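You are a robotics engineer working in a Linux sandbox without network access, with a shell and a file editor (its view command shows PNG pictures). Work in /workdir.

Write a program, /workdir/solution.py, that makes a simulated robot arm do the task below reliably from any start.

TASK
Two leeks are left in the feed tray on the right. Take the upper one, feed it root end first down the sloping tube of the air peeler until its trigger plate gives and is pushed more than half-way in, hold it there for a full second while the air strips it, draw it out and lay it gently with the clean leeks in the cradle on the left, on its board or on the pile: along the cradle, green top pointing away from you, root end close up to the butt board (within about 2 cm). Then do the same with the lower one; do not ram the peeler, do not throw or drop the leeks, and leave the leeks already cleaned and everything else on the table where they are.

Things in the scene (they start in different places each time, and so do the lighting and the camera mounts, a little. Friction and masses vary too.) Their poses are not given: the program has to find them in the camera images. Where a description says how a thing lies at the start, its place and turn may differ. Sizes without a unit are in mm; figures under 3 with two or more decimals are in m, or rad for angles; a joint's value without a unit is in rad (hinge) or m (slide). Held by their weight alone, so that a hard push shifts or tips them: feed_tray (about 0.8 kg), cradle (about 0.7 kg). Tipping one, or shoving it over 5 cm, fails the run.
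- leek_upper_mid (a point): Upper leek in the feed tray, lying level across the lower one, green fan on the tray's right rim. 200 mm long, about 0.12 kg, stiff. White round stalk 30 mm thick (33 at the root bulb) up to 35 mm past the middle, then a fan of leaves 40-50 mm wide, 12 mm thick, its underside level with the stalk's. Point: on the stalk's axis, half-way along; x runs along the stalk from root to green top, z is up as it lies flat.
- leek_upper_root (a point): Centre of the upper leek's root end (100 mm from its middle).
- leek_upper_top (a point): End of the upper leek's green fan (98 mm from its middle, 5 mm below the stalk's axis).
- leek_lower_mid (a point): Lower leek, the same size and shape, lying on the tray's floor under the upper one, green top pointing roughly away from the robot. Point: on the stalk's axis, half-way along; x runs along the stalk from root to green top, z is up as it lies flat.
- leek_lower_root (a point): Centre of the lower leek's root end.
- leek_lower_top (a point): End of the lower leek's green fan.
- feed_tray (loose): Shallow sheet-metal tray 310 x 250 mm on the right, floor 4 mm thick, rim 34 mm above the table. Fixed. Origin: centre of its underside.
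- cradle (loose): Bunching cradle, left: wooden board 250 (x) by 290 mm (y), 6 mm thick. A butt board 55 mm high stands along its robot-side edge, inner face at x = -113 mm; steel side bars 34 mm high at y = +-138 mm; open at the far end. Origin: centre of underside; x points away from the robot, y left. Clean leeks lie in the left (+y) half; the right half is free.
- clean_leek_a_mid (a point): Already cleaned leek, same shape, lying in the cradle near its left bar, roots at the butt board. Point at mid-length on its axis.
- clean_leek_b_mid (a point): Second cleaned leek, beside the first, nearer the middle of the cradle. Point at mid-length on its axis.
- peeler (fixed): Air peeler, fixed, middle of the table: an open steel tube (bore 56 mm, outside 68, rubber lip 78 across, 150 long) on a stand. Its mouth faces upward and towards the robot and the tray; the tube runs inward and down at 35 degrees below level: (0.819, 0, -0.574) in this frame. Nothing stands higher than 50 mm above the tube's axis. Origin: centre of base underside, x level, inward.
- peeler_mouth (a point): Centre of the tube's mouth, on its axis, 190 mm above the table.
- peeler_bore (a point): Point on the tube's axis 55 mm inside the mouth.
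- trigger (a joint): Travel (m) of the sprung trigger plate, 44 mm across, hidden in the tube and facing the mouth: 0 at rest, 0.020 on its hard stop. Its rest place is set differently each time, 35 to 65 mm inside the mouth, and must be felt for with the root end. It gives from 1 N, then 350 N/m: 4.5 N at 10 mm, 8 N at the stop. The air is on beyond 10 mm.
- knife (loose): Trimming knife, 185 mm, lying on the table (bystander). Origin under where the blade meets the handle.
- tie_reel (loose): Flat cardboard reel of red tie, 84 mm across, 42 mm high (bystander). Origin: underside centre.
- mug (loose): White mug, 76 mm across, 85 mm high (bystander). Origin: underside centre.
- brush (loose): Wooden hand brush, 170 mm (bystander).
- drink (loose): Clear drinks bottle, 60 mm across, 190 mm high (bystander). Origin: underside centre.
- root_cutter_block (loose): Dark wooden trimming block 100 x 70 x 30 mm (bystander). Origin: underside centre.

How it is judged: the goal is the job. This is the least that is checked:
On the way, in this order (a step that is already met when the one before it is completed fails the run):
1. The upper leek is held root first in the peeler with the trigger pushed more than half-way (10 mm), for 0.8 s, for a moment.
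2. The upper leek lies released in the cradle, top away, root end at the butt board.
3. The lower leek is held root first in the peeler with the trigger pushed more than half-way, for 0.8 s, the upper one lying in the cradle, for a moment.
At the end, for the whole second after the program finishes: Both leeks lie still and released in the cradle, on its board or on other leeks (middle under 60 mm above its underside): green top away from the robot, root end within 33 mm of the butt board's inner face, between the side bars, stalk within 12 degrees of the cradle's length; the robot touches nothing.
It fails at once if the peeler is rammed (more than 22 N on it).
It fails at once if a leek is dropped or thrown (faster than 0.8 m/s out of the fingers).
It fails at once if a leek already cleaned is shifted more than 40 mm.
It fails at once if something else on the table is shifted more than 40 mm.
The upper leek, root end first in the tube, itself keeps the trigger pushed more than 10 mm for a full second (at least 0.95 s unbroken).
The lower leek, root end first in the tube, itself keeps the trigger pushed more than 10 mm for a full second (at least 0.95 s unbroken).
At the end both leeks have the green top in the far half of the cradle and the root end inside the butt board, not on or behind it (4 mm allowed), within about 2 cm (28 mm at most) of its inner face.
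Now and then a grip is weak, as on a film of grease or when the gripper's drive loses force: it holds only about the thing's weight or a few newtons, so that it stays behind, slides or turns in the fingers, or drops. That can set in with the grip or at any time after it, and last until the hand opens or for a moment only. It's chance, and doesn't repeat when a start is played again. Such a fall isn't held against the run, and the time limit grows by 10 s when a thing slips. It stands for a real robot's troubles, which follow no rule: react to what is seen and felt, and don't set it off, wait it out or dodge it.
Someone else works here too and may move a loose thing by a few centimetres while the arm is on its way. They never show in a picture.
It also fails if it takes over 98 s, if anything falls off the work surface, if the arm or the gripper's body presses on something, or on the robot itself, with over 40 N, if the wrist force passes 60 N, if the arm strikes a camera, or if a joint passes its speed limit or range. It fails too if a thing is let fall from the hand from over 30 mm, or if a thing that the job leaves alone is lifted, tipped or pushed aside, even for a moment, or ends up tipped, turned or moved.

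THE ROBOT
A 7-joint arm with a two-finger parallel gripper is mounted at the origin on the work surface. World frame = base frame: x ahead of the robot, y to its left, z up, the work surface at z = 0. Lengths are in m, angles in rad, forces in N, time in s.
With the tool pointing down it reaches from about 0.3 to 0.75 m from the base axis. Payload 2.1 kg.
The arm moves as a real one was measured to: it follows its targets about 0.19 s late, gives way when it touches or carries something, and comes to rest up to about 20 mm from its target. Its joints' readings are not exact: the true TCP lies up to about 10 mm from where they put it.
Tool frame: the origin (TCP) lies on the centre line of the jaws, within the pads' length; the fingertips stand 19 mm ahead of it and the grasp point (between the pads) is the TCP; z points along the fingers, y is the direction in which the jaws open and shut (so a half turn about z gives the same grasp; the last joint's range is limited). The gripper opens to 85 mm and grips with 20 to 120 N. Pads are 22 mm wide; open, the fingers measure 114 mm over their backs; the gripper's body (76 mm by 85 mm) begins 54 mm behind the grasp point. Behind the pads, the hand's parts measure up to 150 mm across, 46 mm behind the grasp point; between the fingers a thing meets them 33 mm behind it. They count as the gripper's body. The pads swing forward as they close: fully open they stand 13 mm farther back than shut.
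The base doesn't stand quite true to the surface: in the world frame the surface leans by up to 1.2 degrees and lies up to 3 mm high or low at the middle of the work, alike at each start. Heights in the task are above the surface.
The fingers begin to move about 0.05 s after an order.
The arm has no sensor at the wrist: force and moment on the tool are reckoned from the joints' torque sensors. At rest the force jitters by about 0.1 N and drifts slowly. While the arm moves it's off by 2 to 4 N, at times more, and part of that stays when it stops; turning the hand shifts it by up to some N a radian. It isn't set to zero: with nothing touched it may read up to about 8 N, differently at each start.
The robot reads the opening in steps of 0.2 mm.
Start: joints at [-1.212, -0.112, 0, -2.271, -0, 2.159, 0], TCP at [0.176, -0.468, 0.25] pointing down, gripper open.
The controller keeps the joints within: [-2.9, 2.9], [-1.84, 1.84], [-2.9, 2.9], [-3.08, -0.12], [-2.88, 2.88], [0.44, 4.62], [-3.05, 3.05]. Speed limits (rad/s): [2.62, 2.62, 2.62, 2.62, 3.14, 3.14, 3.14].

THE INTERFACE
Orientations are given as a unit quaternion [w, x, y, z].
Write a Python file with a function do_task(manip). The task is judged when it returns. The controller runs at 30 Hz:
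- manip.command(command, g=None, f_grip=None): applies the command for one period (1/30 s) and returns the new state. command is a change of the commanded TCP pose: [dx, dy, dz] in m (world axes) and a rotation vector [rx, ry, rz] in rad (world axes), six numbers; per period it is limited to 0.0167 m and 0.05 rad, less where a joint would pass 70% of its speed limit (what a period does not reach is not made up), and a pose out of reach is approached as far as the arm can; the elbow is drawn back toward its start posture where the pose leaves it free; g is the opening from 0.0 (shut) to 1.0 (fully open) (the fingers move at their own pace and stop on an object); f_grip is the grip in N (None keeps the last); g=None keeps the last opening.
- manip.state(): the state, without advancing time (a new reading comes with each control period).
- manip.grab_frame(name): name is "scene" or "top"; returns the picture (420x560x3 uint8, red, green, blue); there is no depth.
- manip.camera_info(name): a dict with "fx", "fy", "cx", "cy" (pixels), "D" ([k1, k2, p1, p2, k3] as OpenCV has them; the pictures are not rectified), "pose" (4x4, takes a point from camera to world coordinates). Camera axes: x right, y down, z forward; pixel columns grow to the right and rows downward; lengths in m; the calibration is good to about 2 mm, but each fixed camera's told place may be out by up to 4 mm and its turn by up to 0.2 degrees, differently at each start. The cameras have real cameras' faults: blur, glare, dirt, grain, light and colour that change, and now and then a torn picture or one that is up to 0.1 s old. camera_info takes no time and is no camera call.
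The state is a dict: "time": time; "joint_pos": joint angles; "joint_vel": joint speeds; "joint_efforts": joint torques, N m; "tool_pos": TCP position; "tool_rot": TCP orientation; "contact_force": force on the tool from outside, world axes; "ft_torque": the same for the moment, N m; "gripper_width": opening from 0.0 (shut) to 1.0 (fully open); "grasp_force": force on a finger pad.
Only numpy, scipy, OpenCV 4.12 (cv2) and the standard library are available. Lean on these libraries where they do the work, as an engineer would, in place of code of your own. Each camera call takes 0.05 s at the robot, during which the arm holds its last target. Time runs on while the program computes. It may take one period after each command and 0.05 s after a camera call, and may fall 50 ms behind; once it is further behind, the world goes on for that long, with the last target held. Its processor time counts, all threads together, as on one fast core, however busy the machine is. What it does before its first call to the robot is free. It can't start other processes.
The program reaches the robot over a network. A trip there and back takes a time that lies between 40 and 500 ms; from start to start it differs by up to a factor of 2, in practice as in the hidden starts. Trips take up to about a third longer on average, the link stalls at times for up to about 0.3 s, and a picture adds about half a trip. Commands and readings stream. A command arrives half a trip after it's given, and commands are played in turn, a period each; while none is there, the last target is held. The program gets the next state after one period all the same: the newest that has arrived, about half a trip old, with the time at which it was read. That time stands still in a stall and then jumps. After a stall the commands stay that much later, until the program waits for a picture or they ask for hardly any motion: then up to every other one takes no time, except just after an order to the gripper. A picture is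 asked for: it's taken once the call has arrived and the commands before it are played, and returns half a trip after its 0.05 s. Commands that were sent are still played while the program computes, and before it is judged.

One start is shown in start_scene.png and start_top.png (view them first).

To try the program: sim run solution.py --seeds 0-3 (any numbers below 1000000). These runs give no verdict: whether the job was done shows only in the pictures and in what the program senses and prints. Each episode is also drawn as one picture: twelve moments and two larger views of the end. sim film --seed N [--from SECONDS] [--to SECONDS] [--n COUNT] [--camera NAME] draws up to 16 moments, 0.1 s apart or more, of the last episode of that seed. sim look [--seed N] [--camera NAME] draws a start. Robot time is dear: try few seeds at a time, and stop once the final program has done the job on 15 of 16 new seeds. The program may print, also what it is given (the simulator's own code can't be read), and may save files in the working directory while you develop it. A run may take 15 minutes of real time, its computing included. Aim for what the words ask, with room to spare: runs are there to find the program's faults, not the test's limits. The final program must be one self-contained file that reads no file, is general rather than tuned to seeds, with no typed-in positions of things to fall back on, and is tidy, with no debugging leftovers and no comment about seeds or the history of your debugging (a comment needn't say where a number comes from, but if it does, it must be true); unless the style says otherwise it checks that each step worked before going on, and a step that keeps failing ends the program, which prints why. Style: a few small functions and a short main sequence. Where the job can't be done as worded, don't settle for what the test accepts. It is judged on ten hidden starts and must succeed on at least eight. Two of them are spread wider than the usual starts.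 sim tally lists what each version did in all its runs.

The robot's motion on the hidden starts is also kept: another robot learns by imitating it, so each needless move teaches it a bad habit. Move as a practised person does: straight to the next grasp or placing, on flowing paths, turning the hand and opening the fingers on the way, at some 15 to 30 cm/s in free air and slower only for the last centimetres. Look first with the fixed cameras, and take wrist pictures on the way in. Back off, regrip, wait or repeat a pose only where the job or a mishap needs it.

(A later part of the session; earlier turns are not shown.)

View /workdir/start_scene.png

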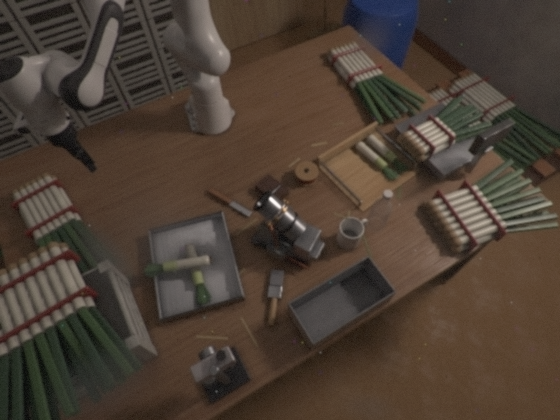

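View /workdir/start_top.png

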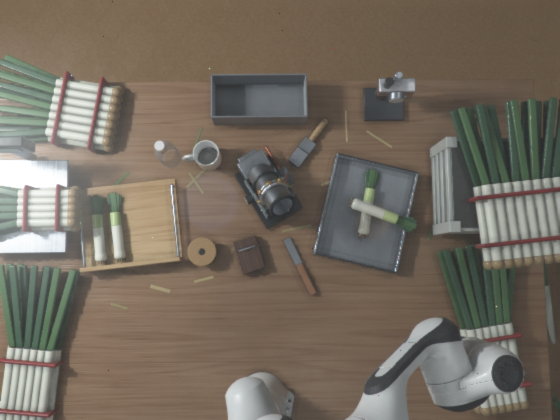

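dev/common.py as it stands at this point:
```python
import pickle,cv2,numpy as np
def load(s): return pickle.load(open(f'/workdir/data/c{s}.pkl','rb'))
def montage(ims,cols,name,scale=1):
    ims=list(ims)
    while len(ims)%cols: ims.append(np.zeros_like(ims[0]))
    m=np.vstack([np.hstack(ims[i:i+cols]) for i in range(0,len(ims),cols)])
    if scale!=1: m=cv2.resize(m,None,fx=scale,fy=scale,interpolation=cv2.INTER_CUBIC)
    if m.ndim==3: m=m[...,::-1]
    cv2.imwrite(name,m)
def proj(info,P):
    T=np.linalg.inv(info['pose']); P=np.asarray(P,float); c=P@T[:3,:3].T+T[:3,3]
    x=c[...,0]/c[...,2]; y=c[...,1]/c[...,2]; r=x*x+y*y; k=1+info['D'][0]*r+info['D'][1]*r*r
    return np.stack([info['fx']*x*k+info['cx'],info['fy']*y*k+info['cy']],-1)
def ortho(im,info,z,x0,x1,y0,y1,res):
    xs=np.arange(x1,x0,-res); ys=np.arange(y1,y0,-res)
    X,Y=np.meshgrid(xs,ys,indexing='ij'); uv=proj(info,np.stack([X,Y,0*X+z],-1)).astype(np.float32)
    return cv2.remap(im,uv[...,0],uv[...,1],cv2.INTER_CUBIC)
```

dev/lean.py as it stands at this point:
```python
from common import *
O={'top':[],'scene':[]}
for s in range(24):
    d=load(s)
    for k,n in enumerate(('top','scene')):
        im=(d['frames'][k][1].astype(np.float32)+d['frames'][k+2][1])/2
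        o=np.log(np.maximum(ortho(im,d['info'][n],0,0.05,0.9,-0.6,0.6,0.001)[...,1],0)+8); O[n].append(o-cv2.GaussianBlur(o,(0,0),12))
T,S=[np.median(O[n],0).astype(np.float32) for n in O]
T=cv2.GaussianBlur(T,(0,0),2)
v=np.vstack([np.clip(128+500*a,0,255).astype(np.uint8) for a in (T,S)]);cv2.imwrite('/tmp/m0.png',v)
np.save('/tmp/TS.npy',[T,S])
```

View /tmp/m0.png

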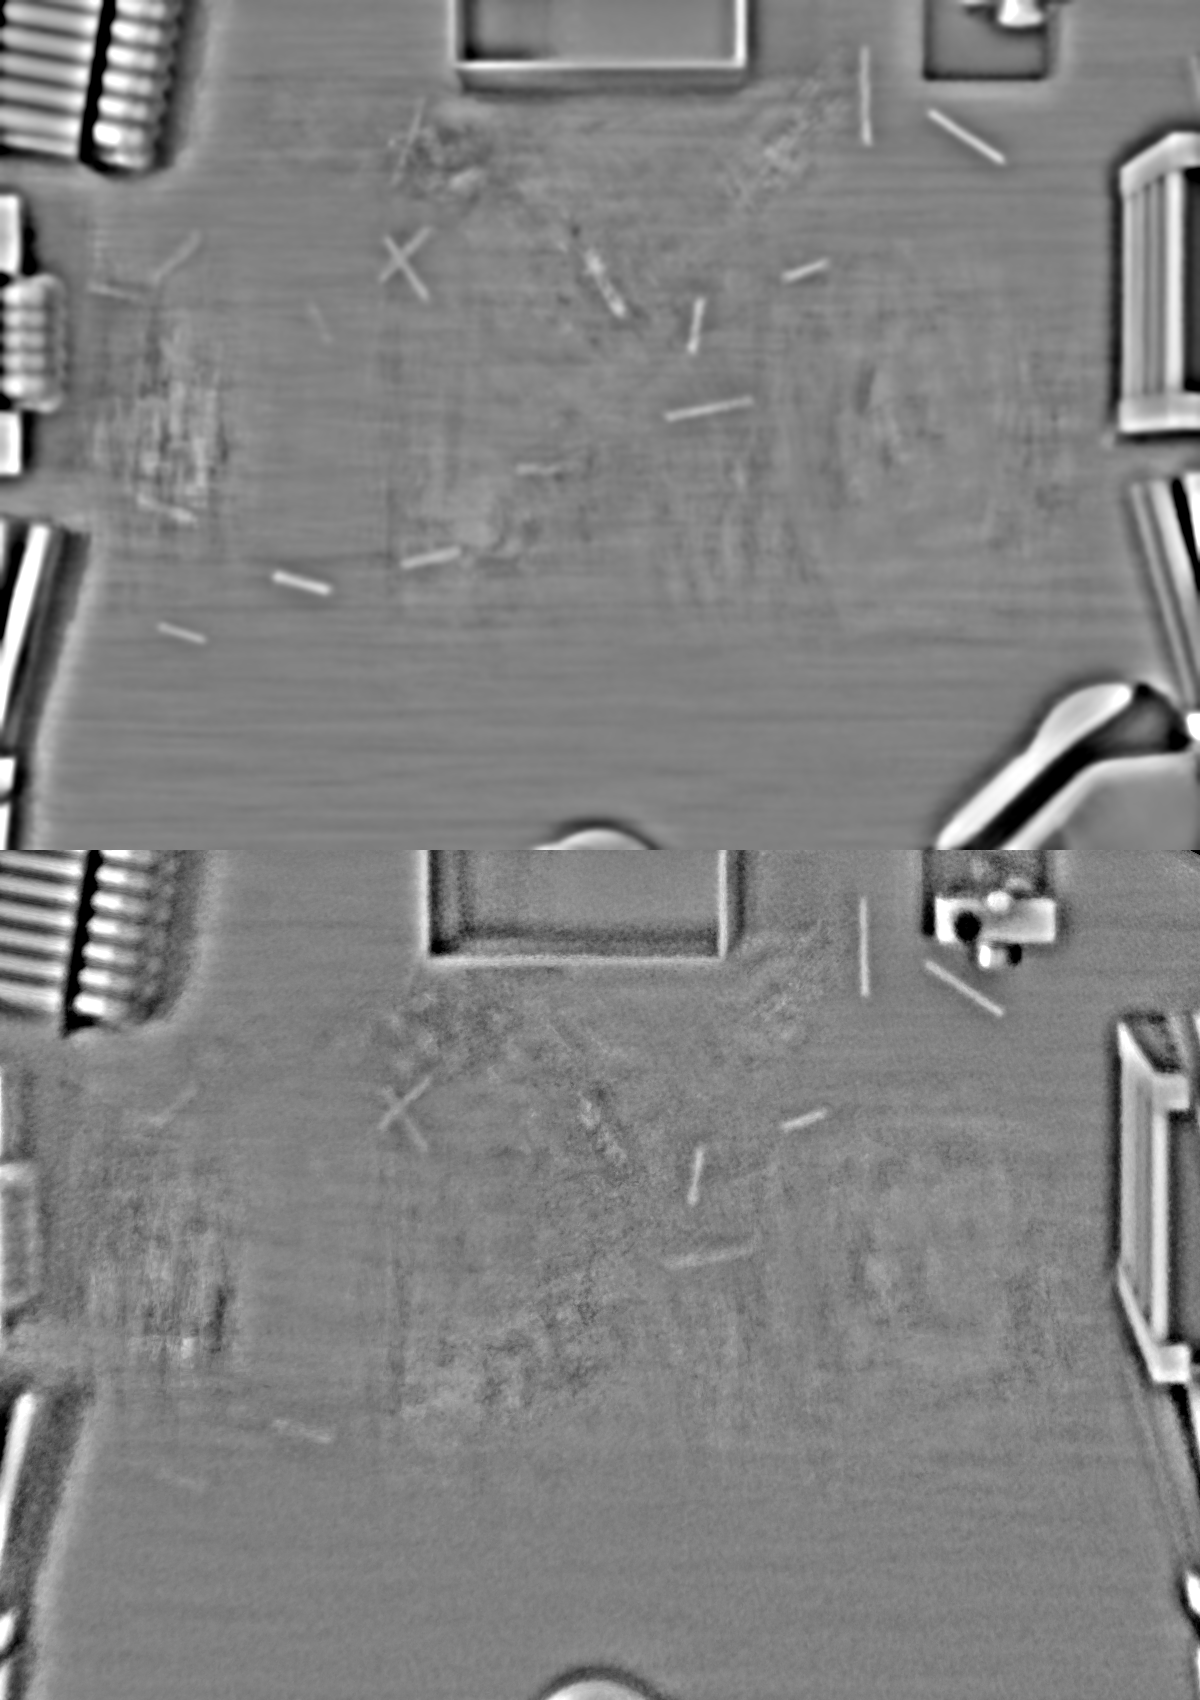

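```bash
cd /workdir/dev; python3 - <<'E'
from common import *
T,S=np.load('/tmp/TS.npy')
ct=np.mean([load(s)['info']['top']['pose'][:3,3] for s in range(24)],0);cs=np.mean([load(s)['info']['scene']['pose'][:3,3] for s in range(24)],0)
A=[];B=[]
for u,v,hw,hh in [(865,95,20,60),(965,137,50,35),(805,270,35,25),(697,325,20,40),(708,410,52,20),(405,262,35,45),(180,255,30,35),(302,583,40,20),(182,633,35,20)]:
    r=cv2.matchTemplate(cv2.GaussianBlur(S,(0,0),1.5)[v-hh-10:v+hh+10,u-hw-10:u+hw+10],T[v-hh:v+hh,u-hw:u+hw],cv2.TM_CCOEFF_NORMED)
    r=cv2.resize(r,None,fx=10,fy=10,interpolation=cv2.INTER_CUBIC);j,i=np.unravel_index(r.argmax(),r.shape)
    d=-np.array([(j+.5)/10-10.5,(i+.5)/10-10.5]);p=np.array([.9-v/1e3,.6-u/1e3])
    g=(p-cs[:2])/cs[2]-(p-ct[:2])/ct[2]
    print(p,d.round(1),round(r.max(),2),'z',(d@g/(g@g)).round(1),'cross',((d[0]*g[1]-d[1]*g[0])/np.linalg.norm(g)).round(1))
    for k in range(2): A.append([g[k],g[k]*(p[0]-.5),g[k]*p[1],k==0,k==1]);B.append(d[k])
A=np.array(A,float);print(np.linalg.lstsq(A,B)[0],np.linalg.lstsq(A[:,:3],B)[0])
E
```

```text
[ 0.805 -0.265] [-1.6  1.3] 0.95 z 3.8 cross 0.8
[ 0.763 -0.365] [-10.4  -9.4] 0.64 z 14.7 cross -11.9
[ 0.63  -0.205] [-0.4  2.3] 0.94 z 2.1 cross 2.1
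[ 0.575 -0.097] [-0.4  0.2] 0.94 z 0.9 cross 0.1
[ 0.49  -0.108] [ 1.3 -1.2] 0.81 z -2.8 cross -0.7
[0.638 0.195] [-0.6  1.3] 0.85 z 1.9 cross 0.9
[0.645 0.42 ] [ 4.6 -0.4] 0.81 z -6.5 cross 2.2
[0.317 0.298] [ 1.7 -2.4] 0.88 z -3.8 cross -1.4
[0.267 0.418] [ 3.2 -0.3] 0.79 z -4.2 cross 1.3
[ 34.13521941  17.85368887 -19.53501476  18.12773633  -8.79995426] [  0.59274543   6.22371995 -12.67789941]
```

```bash
cd /workdir/dev; cat > p1_vision.py <<'E'
"""Feed two leeks through the air peeler and lay them in the bunching cradle.

Things are found by fitting edge models to the pictures of the two fixed cameras.
Lengths are in m, angles in rad, forces in N. A leek's pose is (x, y, z, yaw, rise)
of its middle, pointing at the green top; other things have (x, y, z, yaw).
"""
import cv2
import numpy as np
from scipy.interpolate import CubicSpline
from scipy.optimize import differential_evolution
from scipy.spatial.transform import Rotation

cv2.setNumThreads(1)

DT = 1 / 30
UP = np.array([0.0, 0.0, 1.0])
SLOPE = np.radians(35)
MOUTH_HEIGHT = 0.190
HALF_LEEK = 0.100
IN_TRAY, ACROSS, IN_CRADLE, ON_TABLE = 0.020, 0.050, 0.022, 0.016  # heights of a leek's axis


class Failure(Exception):
    """A step that cannot be completed."""


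def surface(x, y):
    """Height of the leaning table, measured by parallax between the cameras."""
    return -0.0007 + 0.010 * (x - 0.5) - 0.008 * y


def heading(yaw, rise=0.0):
    return np.stack([np.cos(yaw) * np.cos(rise), np.sin(yaw) * np.cos(rise), np.sin(rise) + 0 * yaw], -1)


def unit(v):
    return v / np.linalg.norm(v, axis=-1, keepdims=True)


def wrap(angle):
    return (angle + np.pi) % (2 * np.pi) - np.pi


# ---------------------------------------------------------------- edge models
# A model is a table of rows: point (3), direction in which a colour channel rises (3), channel.

BRIGHT, WHITE, GREEN, GREY = range(4)


def edge(start, end, count, rising, channel):
    return [[*p, *rising, channel] for p in np.linspace(start, end, count) / 1000]


def tube_arc(depth, radius, angles, outward, inward, channel):
    """Edge round the peeler's tube; the channel rises radially and along the tube as given."""
    axis, top = heading(0.0, -SLOPE), heading(0.0, np.pi / 2 - SLOPE)
    spokes = [np.cos(a) * top + [0, np.sin(a), 0] for a in np.radians(angles)]
    return [[*(MOUTH_HEIGHT * UP + (depth * axis + radius * s) / 1000), *(outward * s + inward * axis), channel]
            for s in spokes]


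def leek_model():
    """Axes: along the stalk, across the line of sight, towards the camera."""
    rows = edge((-100, -6, 8), (-100, 6, 8), 4, (1, 0, 0), WHITE)
    rows += edge((0, -8, 13), (0, 8, 13), 4, (1, 0, 0), GREEN)
    rows += edge((41, -8, 13), (41, 8, 13), 4, (-1, 0, 0), BRIGHT)
    rows += edge((97, -9, 0), (97, 9, 0), 3, (-1, 0, 0), GREEN)
    for s in (-1, 1):
        rows += edge((-92, 15 * s, 0), (-6, 15 * s, 0), 10, (0, -s, 0), WHITE)
        rows += edge((6, 15 * s, 0), (35, 15 * s, 0), 4, (0, -s, 0), GREEN)
        rows += edge((48, 15 * s, 0), (84, 22 * s, 0), 4, (0, -s, 0), GREEN)
    return np.array(rows)


def peeler_model():
    """Origin on the table under the mouth: lip, clamp band, hood and base plate."""
    rows = tube_arc(0, 28, range(0, 360, 15), -1, 0, BRIGHT)
    rows += tube_arc(4, 39, range(-45, 46, 15), 0, 1, BRIGHT)
    rows += tube_arc(100, 36, range(-45, 46, 18), 0, -1, BRIGHT)
    rows += edge((177, -34, 115), (177, 34, 115), 6, (-1, 0, 0), WHITE)
    rows += edge((-18, -55, 8), (-18, 55, 8), 8, (1, 0, 0), GREY)
    for s in (-1, 1):
        rows += edge((148, 41 * s, 135), (172, 41 * s, 118), 5, (0, -s, 0), WHITE)
        rows += edge((-12, 62 * s, 8), (50, 62 * s, 8), 6, (0, -s, 0), GREY)
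    return np.array(rows + edge((110, 62, 8), (165, 62, 8), 5, (0, -1, 0), GREY))


def cradle_model():
    """Side bars, top of the butt board and far edge of the board."""
    rows = edge((125, -135, 6), (125, 125, 6), 14, (-1, 0, 0), BRIGHT)
    rows += edge((-125, -135, 55), (-125, 135, 55), 14, (1, 0, 0), BRIGHT)
    rows += edge((-113, -125, 55), (-113, 125, 55), 10, (-1, 0, 0), BRIGHT)
    for s in (-1, 1):
        rows += edge((-100, -138 + 4 * s, 30), (95, -138 + 4 * s, 30), 10, (0, -s, 0), GREY)
        rows += edge((-100, 138 + 4 * s, 30), (95, 138 + 4 * s, 30), 5, (0, -s, 0), GREY)
    return np.array(rows)


LEEK, PEELER, CRADLE = leek_model(), peeler_model(), cradle_model()


# ---------------------------------------------------------------- vision

def arm_skeleton(joints):
    """Origins of the joint frames, the flange and the TCP."""
    links = [(0, 0.333, 0), (0, 0, -1), (0, 0.316, 1), (0.0825, 0, 1), (-0.0825, 0.384, -1), (0, 0, 1), (0.088, 0, 1)]
    rot, points = Rotation.identity(), [np.zeros(3)]
    for (a, d, twist), q in zip(links, joints):
        turned = rot * Rotation.from_euler("XZ", [twist * np.pi / 2, q])
        points.append(points[-1] + rot.apply([a, 0, 0]) + turned.apply([0, 0, d]))
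        rot = turned
    return np.array(points + [points[-1] + rot.apply([0, 0, z]) for z in (-0.04, 0.12, 0.21, 0.275)])


class View:
    """One picture as contrast channels, with the part that the arm hides."""

    def __init__(self, picture, info, joints, shift=(0.0, 0.0)):
        self.info, self.shift = info, np.array(shift)
        self.origin, self.axes = info["pose"][:3, 3], info["pose"][:3, :3]
        r, g, b = cv2.split(cv2.log(cv2.GaussianBlur(picture.astype(np.float32), (0, 0), 0.8) + 8))
        self.channels = np.vstack([(r + g + b) / 3, b, 2 * g - r - b, 1.5 * (b - r)])
        self.hidden = np.zeros(r.shape, np.uint8)
        bones = arm_skeleton(joints)
        pixels = self.project(bones).round().astype(int)
        for i, radius in enumerate([0.08, 0.07, 0.07, 0.07, 0.065, 0.06, 0.055, 0.05, 0.05, 0.045, 0.016]):
            width = 2 * radius * info["fx"] / ((bones[i + 1] - self.origin) @ self.axes[:, 2])
            cv2.line(self.hidden, pixels[i].tolist(), pixels[i + 1].tolist(), 1, int(width))

    def project(self, points):
        c, k = (points - self.origin) @ self.axes, self.info
        xy = c[..., :2] / c[..., 2:]
        r2 = xy[..., :1] ** 2 + xy[..., 1:] ** 2
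        return xy * (1 + r2 * (k["D"][0] + r2 * k["D"][1])) * [k["fx"], k["fy"]] + ([k["cx"], k["cy"]] + self.shift)

    def pixels(self, model, local, poses):
        """Where points given in the model's frame appear, for each of many poses."""
        along = heading(*poses[:, 3:].T)
        across = unit(np.cross(self.origin - poses[:, :3] if model is LEEK else UP, along))
        return self.project(poses[:, None, :3] + local @ np.stack([along, across, np.cross(along, across)], 1))

    def sample(self, pixels, channel):
        rows, cols = self.hidden.shape
        u = np.clip(pixels[..., 0], 0, cols - 1)
        v = np.clip(pixels[..., 1], 0, rows - 1) + rows * channel
        return cv2.remap(self.channels, u.astype(np.float32), v.astype(np.float32), cv2.INTER_LINEAR)

    def visible(self, model, pose):
        uv = self.pixels(model, model[:, :3], np.array([pose]))[0].astype(np.float32)
        return cv2.remap(self.hidden, uv[None], None, cv2.INTER_NEAREST, borderValue=1)[0] == 0

    def contrast(self, model, poses, reach, rows=slice(None), shifts=0.0):
        """How well (-1 to 1) each edge shows at each pose, probing `reach` to both sides."""
        m = model[rows]
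        high, low = (self.sample(self.pixels(model, m[:, :3] + s * m[:, 3:6], poses) + shifts, m[:, 6])
                     for s in (reach, -reach))
        return (high - low) / (np.abs(high - low) + 0.25)


def maximise(score, centre, spread, population=12, rounds=30):
    """The best of the parameter rows within centre +- spread."""
    bounds = np.stack([np.subtract(centre, spread), np.add(centre, spread)], 1)
    best = differential_evolution(lambda p: -score(p.T), bounds, x0=centre, popsize=population, maxiter=rounds,
                                  strategy="randtobest1bin", recombination=0.9, tol=1e-3, polish=False,
                                  vectorized=True, updating="deferred", rng=0)
    return best.x


def fit(views, model, guess, spread, reach=0.004, stiffness=0.0, **search):
    """Pose near the guess that best explains the views, and the mean contrast of its edges."""
    seen = [(v, rows) for v in views for rows in [v.visible(model, guess)] if rows.any()]
    count = max(sum(rows.sum() for _, rows in seen), len(model) / 4)
    scale = np.maximum(spread, 1e-9)

    def match(poses):
        return sum((v.contrast(model, poses, reach, rows).sum(1) for v, rows in seen), np.zeros(len(poses))) / count

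    pose = maximise(lambda p: match(p) - stiffness * (((p - guess) / scale) ** 2).sum(1), guess, scale, **search)
    return pose, match(pose[None])[0]


def standing(pose, height=0.0):
    """The pose with its z at a height above the table."""
    return np.r_[pose[:2], surface(*pose[:2]) + height, pose[3:]]


def find_fixture(top, model, centre, spread, name):
    """Search a part of the table for the peeler or the cradle."""
    poses = centre + np.random.default_rng(0).uniform(-1, 1, (6000, 4)) * spread
    rough = poses[np.argsort(-top.contrast(model, poses, 0.012, slice(None, None, 2)).mean(1))[:4]]
    pose, _ = max((fit([top], model, p, [0.03, 0.03, 0, 0.25], 0.007, rounds=12) for p in rough), key=lambda f: f[1])
    pose, score = fit([top], model, standing(pose), [0.008, 0.008, 0, 0.07])
    if score < 0.15:
        raise Failure(f"cannot see the {name}")
    return pose


def find_leeks(top, xs, ys, height):
    """Leeks lying with their fans in an area, the clearest first."""
    x, y = np.meshgrid(np.arange(*xs, 0.004), np.arange(*ys, 0.004))
    spots = np.dstack([x, y, surface(x, y) + height])
    green = top.sample(top.project(spots), GREEN)
    green = cv2.GaussianBlur(green, (0, 0), 3) - cv2.GaussianBlur(green, (0, 0), 10)
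    peaks = green == cv2.dilate(green, np.ones((7, 7)))
    yaws, back = (g.ravel() for g in np.meshgrid(np.radians(np.arange(-180, 180, 5)), [0.05, 0.06, 0.07]))
    found = []
    for fan in spots[peaks][np.argsort(-green[peaks])[:8]]:
        poses = np.c_[fan - back[:, None] * heading(yaws), yaws, 0 * yaws]
        scores = top.contrast(LEEK, poses, 0.009).mean(1)
        if scores.max() > 0.15:
            found.append(fit([top], LEEK, poses[scores.argmax()], [0.015, 0.015, 0, 0.15, 0], 0.005, rounds=15))
    leeks = []
    for pose, score in sorted(found, key=lambda f: -f[1]):
        if score > 0.2 and not any(same_leek(pose, other[0]) for other in leeks):
            leeks.append((pose, score))
    return leeks


def same_leek(a, b):
    return np.linalg.norm(a[:2] - b[:2]) < 0.025 and abs(wrap(a[3] - b[3])) < 0.5


def scene_shift(scene, things):
    """Pixel shift that makes the scene camera agree with the top one on (model, pose) pairs."""
    def score(shifts):
        return sum(scene.contrast(m, p[None], 0.005, shifts=shifts[:, None]).mean(1) for m, p in things)

    return maximise(score, [0.0, 0.0], [5.0, 5.0])
E
cat > t1.py <<'E'
from common import *
exec(open('p1_vision.py').read())
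import time
q0=[-1.212,-0.107,0,-2.271,0,2.159,0];print(arm_skeleton(q0)[-3:])
def draw(im,v,model,pose,k):
    for p,vis in zip(v.pixels(model,model[:,:3],pose[None])[0],v.visible(model,pose)): cv2.circle(im,tuple(((p+.5)*k).astype(int).tolist()),1,(255,0,0) if vis else (0,0,255),-1)
ims=[];R={}
for s in range(24):
    d=load(s);t=time.time()
    top=View(d['frames'][0][1],d['info']['top'],q0);sc=View(d['frames'][1][1],d['info']['scene'],q0);t1=time.time()
    pe=find_fixture(top,PEELER,[.54,-.03,0,.55],[.14,.17,0,.75],'p');t2=time.time()
    cr=find_fixture(top,CRADLE,[.48,.34,0,0],[.17,.12,0,.45],'c');t3=time.time()
    L=find_leeks(top,(.25,.78),(-.6,-.15),.035);t4=time.time()
    a,b=[l[0] for l in L[:2]]
    if wrap(a[3]-b[3])>0:a,b=b,a
    a=fit([top],LEEK,standing(a,ACROSS),[.008,.008,0,.05,0])[0];b=fit([top],LEEK,standing(b,IN_TRAY),[.008,.008,0,.05,0])[0]
    th=[(PEELER,pe),(LEEK,a),(LEEK,b),(CRADLE,cr)]
    sh=[scene_shift(sc,[x]) for x in th];R[s]=(pe,a,b,cr,sh)
    print(s,np.round([t1-t,t2-t1,t3-t2,t4-t3],2),np.round([top.contrast(m,p[None],.004).mean() for m,p in th],2),np.round([l[1] for l in L],2),np.round(sh,1).tolist())
    im=cv2.resize(d['frames'][0][1],None,fx=2,fy=2,interpolation=cv2.INTER_CUBIC)
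    for m,p in th: draw(im,top,m,p,2)
    ims.append(im[220:620,120:900])
pickle.dump(R,open('r2.pkl','wb'));S=np.array([R[s][4] for s in R]);S-=np.median(S,1)[:,None];print(np.median(S,0),S.std(0))
montage(ims[:12],3,'/tmp/m0.png',.85)
E
python3 t1.py
```

View /tmp/m0.png

```text
[[ 0.17564181 -0.46834161  0.38930639]
 [ 0.1754838  -0.46792027  0.29930752]
 [ 0.17536967 -0.46761597  0.23430833]]
0 [0.01 0.09 0.07 0.1 ] [0.5  0.47 0.47 0.51] [0.5  0.49 0.35 0.33 0.33] [[-0.9, -1.3], [-1.5, -2.0], [-1.2, -2.1], [-0.9, -2.2]]
1 [0.01 0.08 0.07 0.1 ] [0.62 0.53 0.44 0.6 ] [0.57 0.45 0.35 0.32 0.24 0.21] [[-0.9, 5.0], [-2.0, 2.5], [-1.4, 3.3], [-0.2, 2.8]]
2 [0.01 0.09 0.07 0.11] [0.58 0.56 0.52 0.63] [0.59 0.54 0.36 0.36 0.34 0.31 0.24] [[0.9, -2.1], [0.3, -2.0], [0.8, -1.8], [-2.5, 0.2]]
3 [0.   0.08 0.08 0.11] [0.56 0.56 0.5  0.54] [0.59 0.52 0.37 0.34 0.32 0.23] [[2.3, -0.7], [1.1, -0.3], [1.0, 0.2], [1.6, -0.2]]
4 [0.01 0.08 0.08 0.11] [0.6  0.56 0.5  0.5 ] [0.59 0.52 0.36 0.35 0.29] [[1.4, 0.2], [0.3, 0.1], [0.7, 0.3], [0.9, -1.0]]
5 [0.01 0.08 0.08 0.11] [0.57 0.57 0.51 0.5 ] [0.6  0.53 0.33 0.32 0.31 0.24] [[0.3, 1.3], [-1.3, 1.1], [-0.6, 1.4], [-2.6, 1.4]]
6 [0.01 0.09 0.07 0.11] [0.6  0.52 0.48 0.62] [0.55 0.5  0.44 0.38 0.36 0.29 0.27 0.22] [[1.6, 1.2], [1.4, 0.7], [1.6, 0.4], [1.5, 0.2]]
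7 [0.   0.08 0.07 0.1 ] [0.58 0.56 0.5  0.58] [0.59 0.54 0.35 0.32 0.3  0.22] [[1.5, -0.7], [0.5, -1.5], [0.4, -0.7], [1.4, -0.7]]
8 [0.   0.08 0.07 0.11] [0.63 0.53 0.49 0.63] [0.56 0.5  0.35 0.34 0.32 0.29 0.23] [[0.8, 2.4], [0.4, 1.4], [0.8, 2.2], [0.6, 1.7]]
9 [0.01 0.08 0.08 0.1 ] [0.6  0.52 0.48 0.56] [0.55 0.5  0.32 0.32 0.31 0.29] [[0.4, -1.6], [-0.1, -1.6], [0.0, -1.1], [-0.2, -1.7]]
10 [0.   0.08 0.07 0.11] [0.59 0.56 0.48 0.58] [0.6  0.5  0.34 0.34 0.31 0.3 ] [[1.2, 2.5], [1.0, 0.5], [1.5, 1.0], [1.5, 0.3]]
11 [0.   0.08 0.08 0.11] [0.5  0.48 0.37 0.38] [0.51 0.39 0.3  0.28 0.27 0.25] [[-3.4, 3.7], [-0.1, 0.6], [-0.3, 1.4], [0.2, 0.8]]
12 [0.01 0.08 0.08 0.11] [0.66 0.55 0.46 0.52] [0.58 0.48 0.37 0.33 0.29 0.27 0.25 0.22] [[-1.0, 2.1], [-1.0, 1.5], [-0.4, 2.3], [-0.7, 1.5]]
13 [0.   0.08 0.07 0.11] [0.59 0.51 0.45 0.55] [0.55 0.47 0.35 0.28 0.25 0.23] [[-0.8, 0.6], [-0.7, -0.7], [0.1, -0.3], [-0.5, 0.2]]
14 [0.   0.08 0.08 0.12] [0.61 0.59 0.52 0.59] [0.62 0.56 0.35 0.3  0.28 0.24 0.22 0.2 ] [[0.8, 0.6], [0.3, 0.8], [0.5, 1.3], [0.7, 0.4]]
15 [0.01 0.09 0.08 0.1 ] [0.65 0.54 0.48 0.56] [0.58 0.5  0.34 0.33 0.3  0.22] [[0.1, 1.7], [-0.5, 1.1], [0.2, 1.3], [0.9, 0.8]]
16 [0.01 0.09 0.07 0.11] [0.62 0.56 0.49 0.56] [0.59 0.51 0.36 0.34 0.33 0.28 0.27] [[3.7, 0.9], [2.9, 0.4], [3.7, 1.5], [2.7, 0.5]]
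17 [0.   0.08 0.08 0.12] [0.51 0.56 0.51 0.59] [0.59 0.53 0.36 0.34 0.31 0.23] [[-1.9, 5.0], [-1.0, 2.9], [-0.6, 3.3], [0.0, 2.1]]
18 [0.   0.08 0.08 0.12] [0.62 0.55 0.47 0.57] [0.58 0.49 0.32 0.27 0.22 0.2 ] [[0.6, -3.6], [0.4, 0.8], [0.3, 1.5], [1.3, 1.2]]
19 [0.   0.08 0.08 0.11] [0.56 0.52 0.49 0.56] [0.55 0.51 0.33 0.31 0.3  0.24] [[-0.5, -0.6], [-1.5, -1.6], [-1.3, -0.9], [-1.1, -0.7]]
20 [0.   0.08 0.07 0.11] [0.62 0.48 0.49 0.56] [0.52 0.51 0.35 0.32 0.32 0.29 0.23] [[1.0, 0.8], [1.0, 0.3], [1.1, 1.0], [1.3, 0.6]]
21 [0.   0.09 0.08 0.12] [0.59 0.58 0.55 0.54] [0.61 0.58 0.34 0.32 0.3  0.24 0.21] [[-1.2, 0.2], [-1.9, -0.9], [-1.8, -0.1], [-2.0, -0.7]]
22 [0.01 0.09 0.08 0.1 ] [0.59 0.49 0.4  0.32] [0.52 0.41 0.41 0.36 0.35] [[0.5, 0.0], [1.2, -1.3], [0.9, -0.8], [-4.4, 1.7]]
23 [0.   0.08 0.08 0.11] [0.59 0.5  0.53 0.55] [0.55 0.36 0.34 0.33 0.23] [[0.7, 1.1], [1.3, -0.7], [1.7, -0.7], [1.0, -1.3]]
[[ 0.15419145  0.35254015]
 [-0.24536303 -0.26429752]
 [ 0.04904219  0.21114031]
 [ 0.11956123 -0.22598401]] [[0.8294172  1.29809021]
 [0.25554971 0.29420387]
 [0.28612254 0.27871898]
 [1.30555316 0.73070073]]
```

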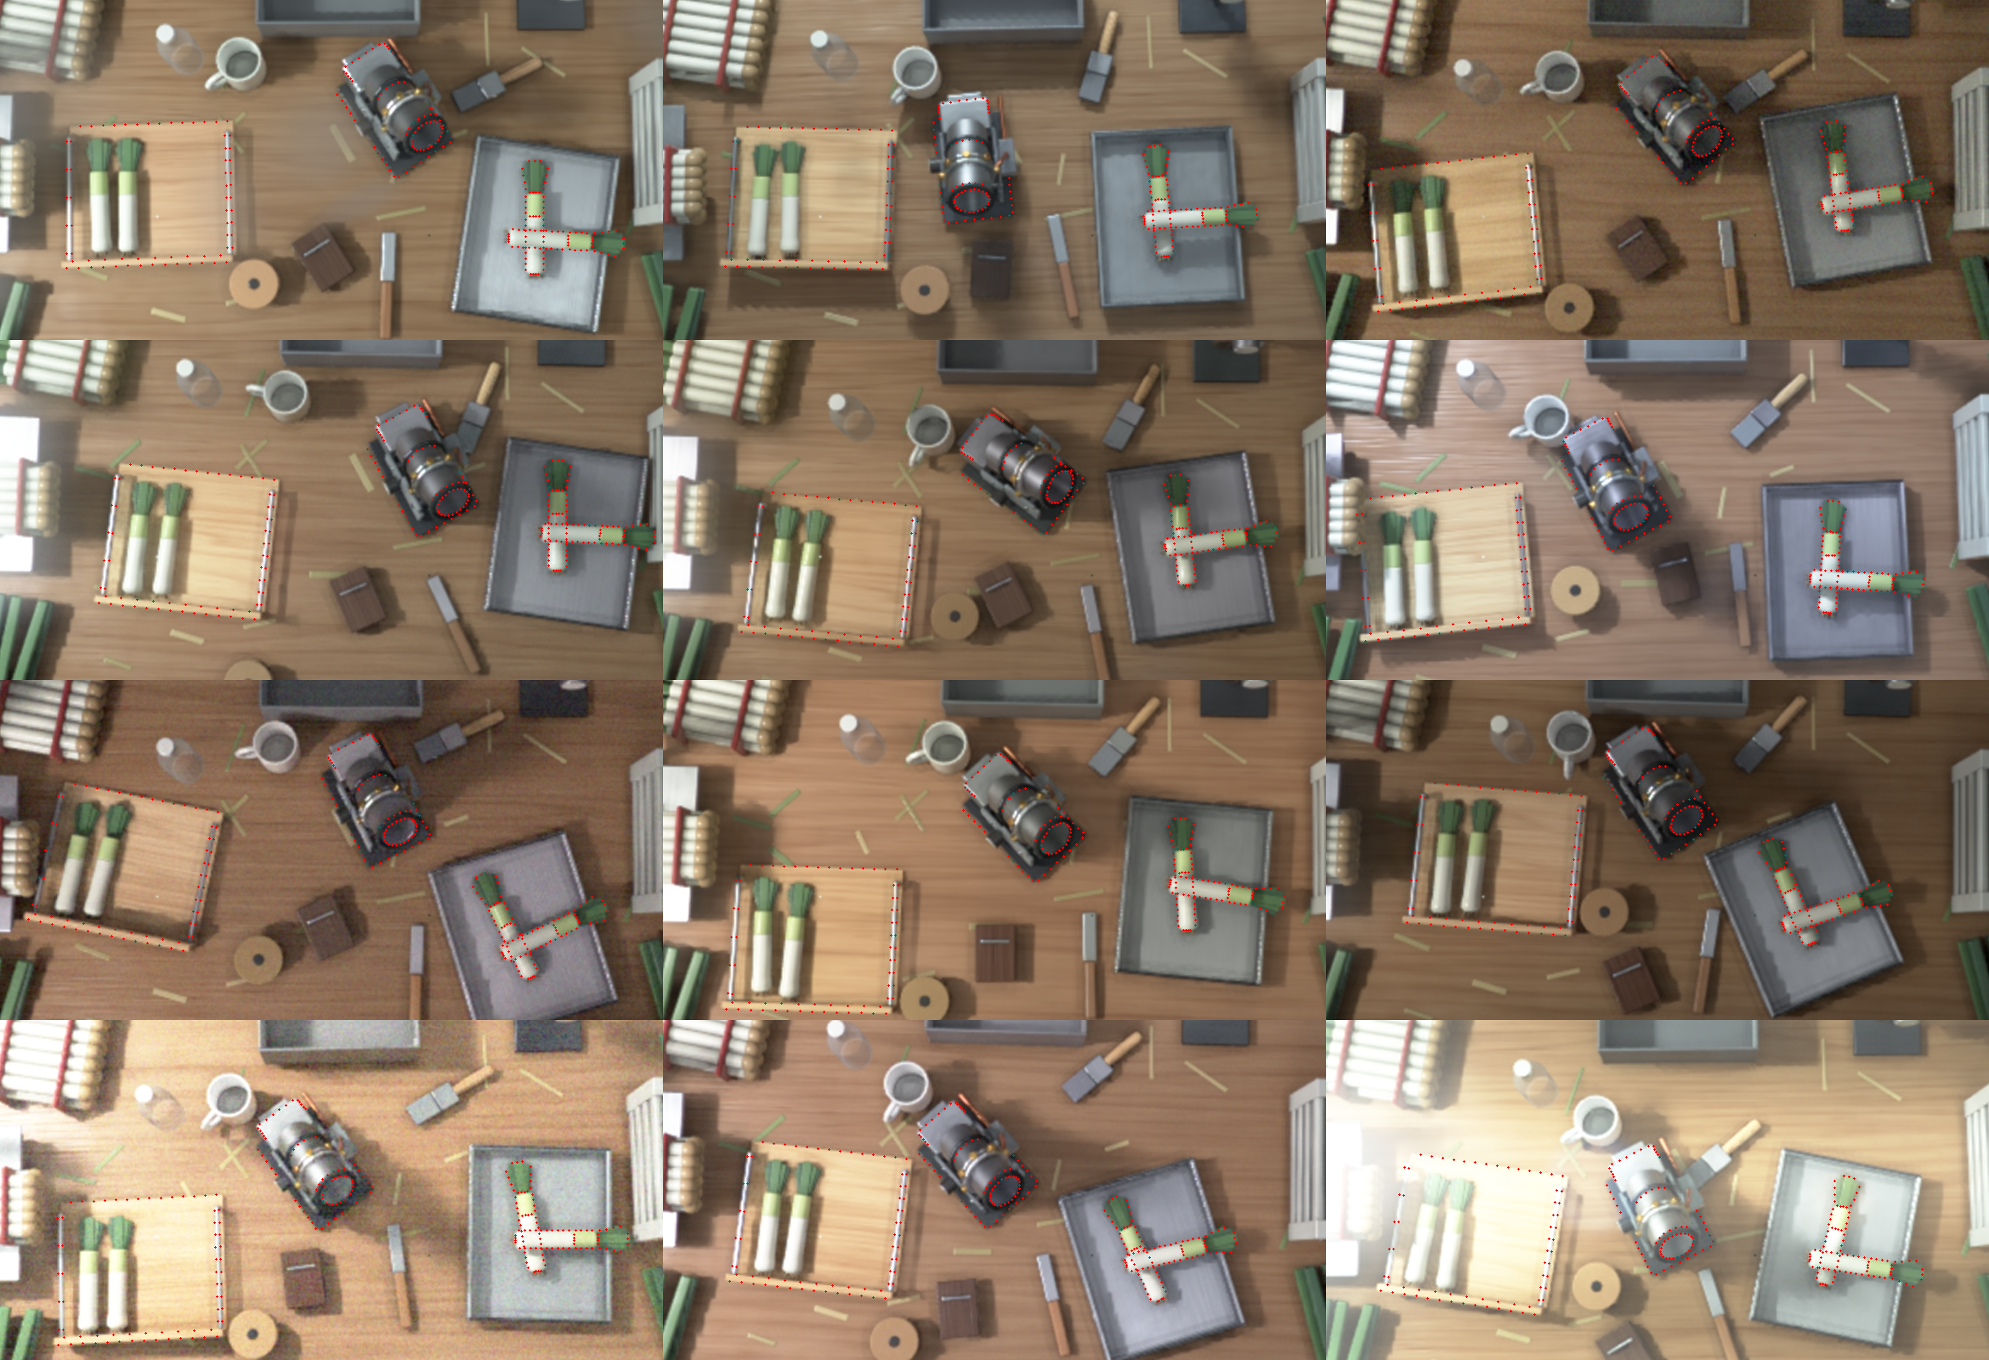

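```bash
cd /workdir/dev; sed -i 's/montage(ims\[:12\]/montage(ims[12:]/' t1.py; python3 t1.py >/dev/null
```

View /tmp/m0.png

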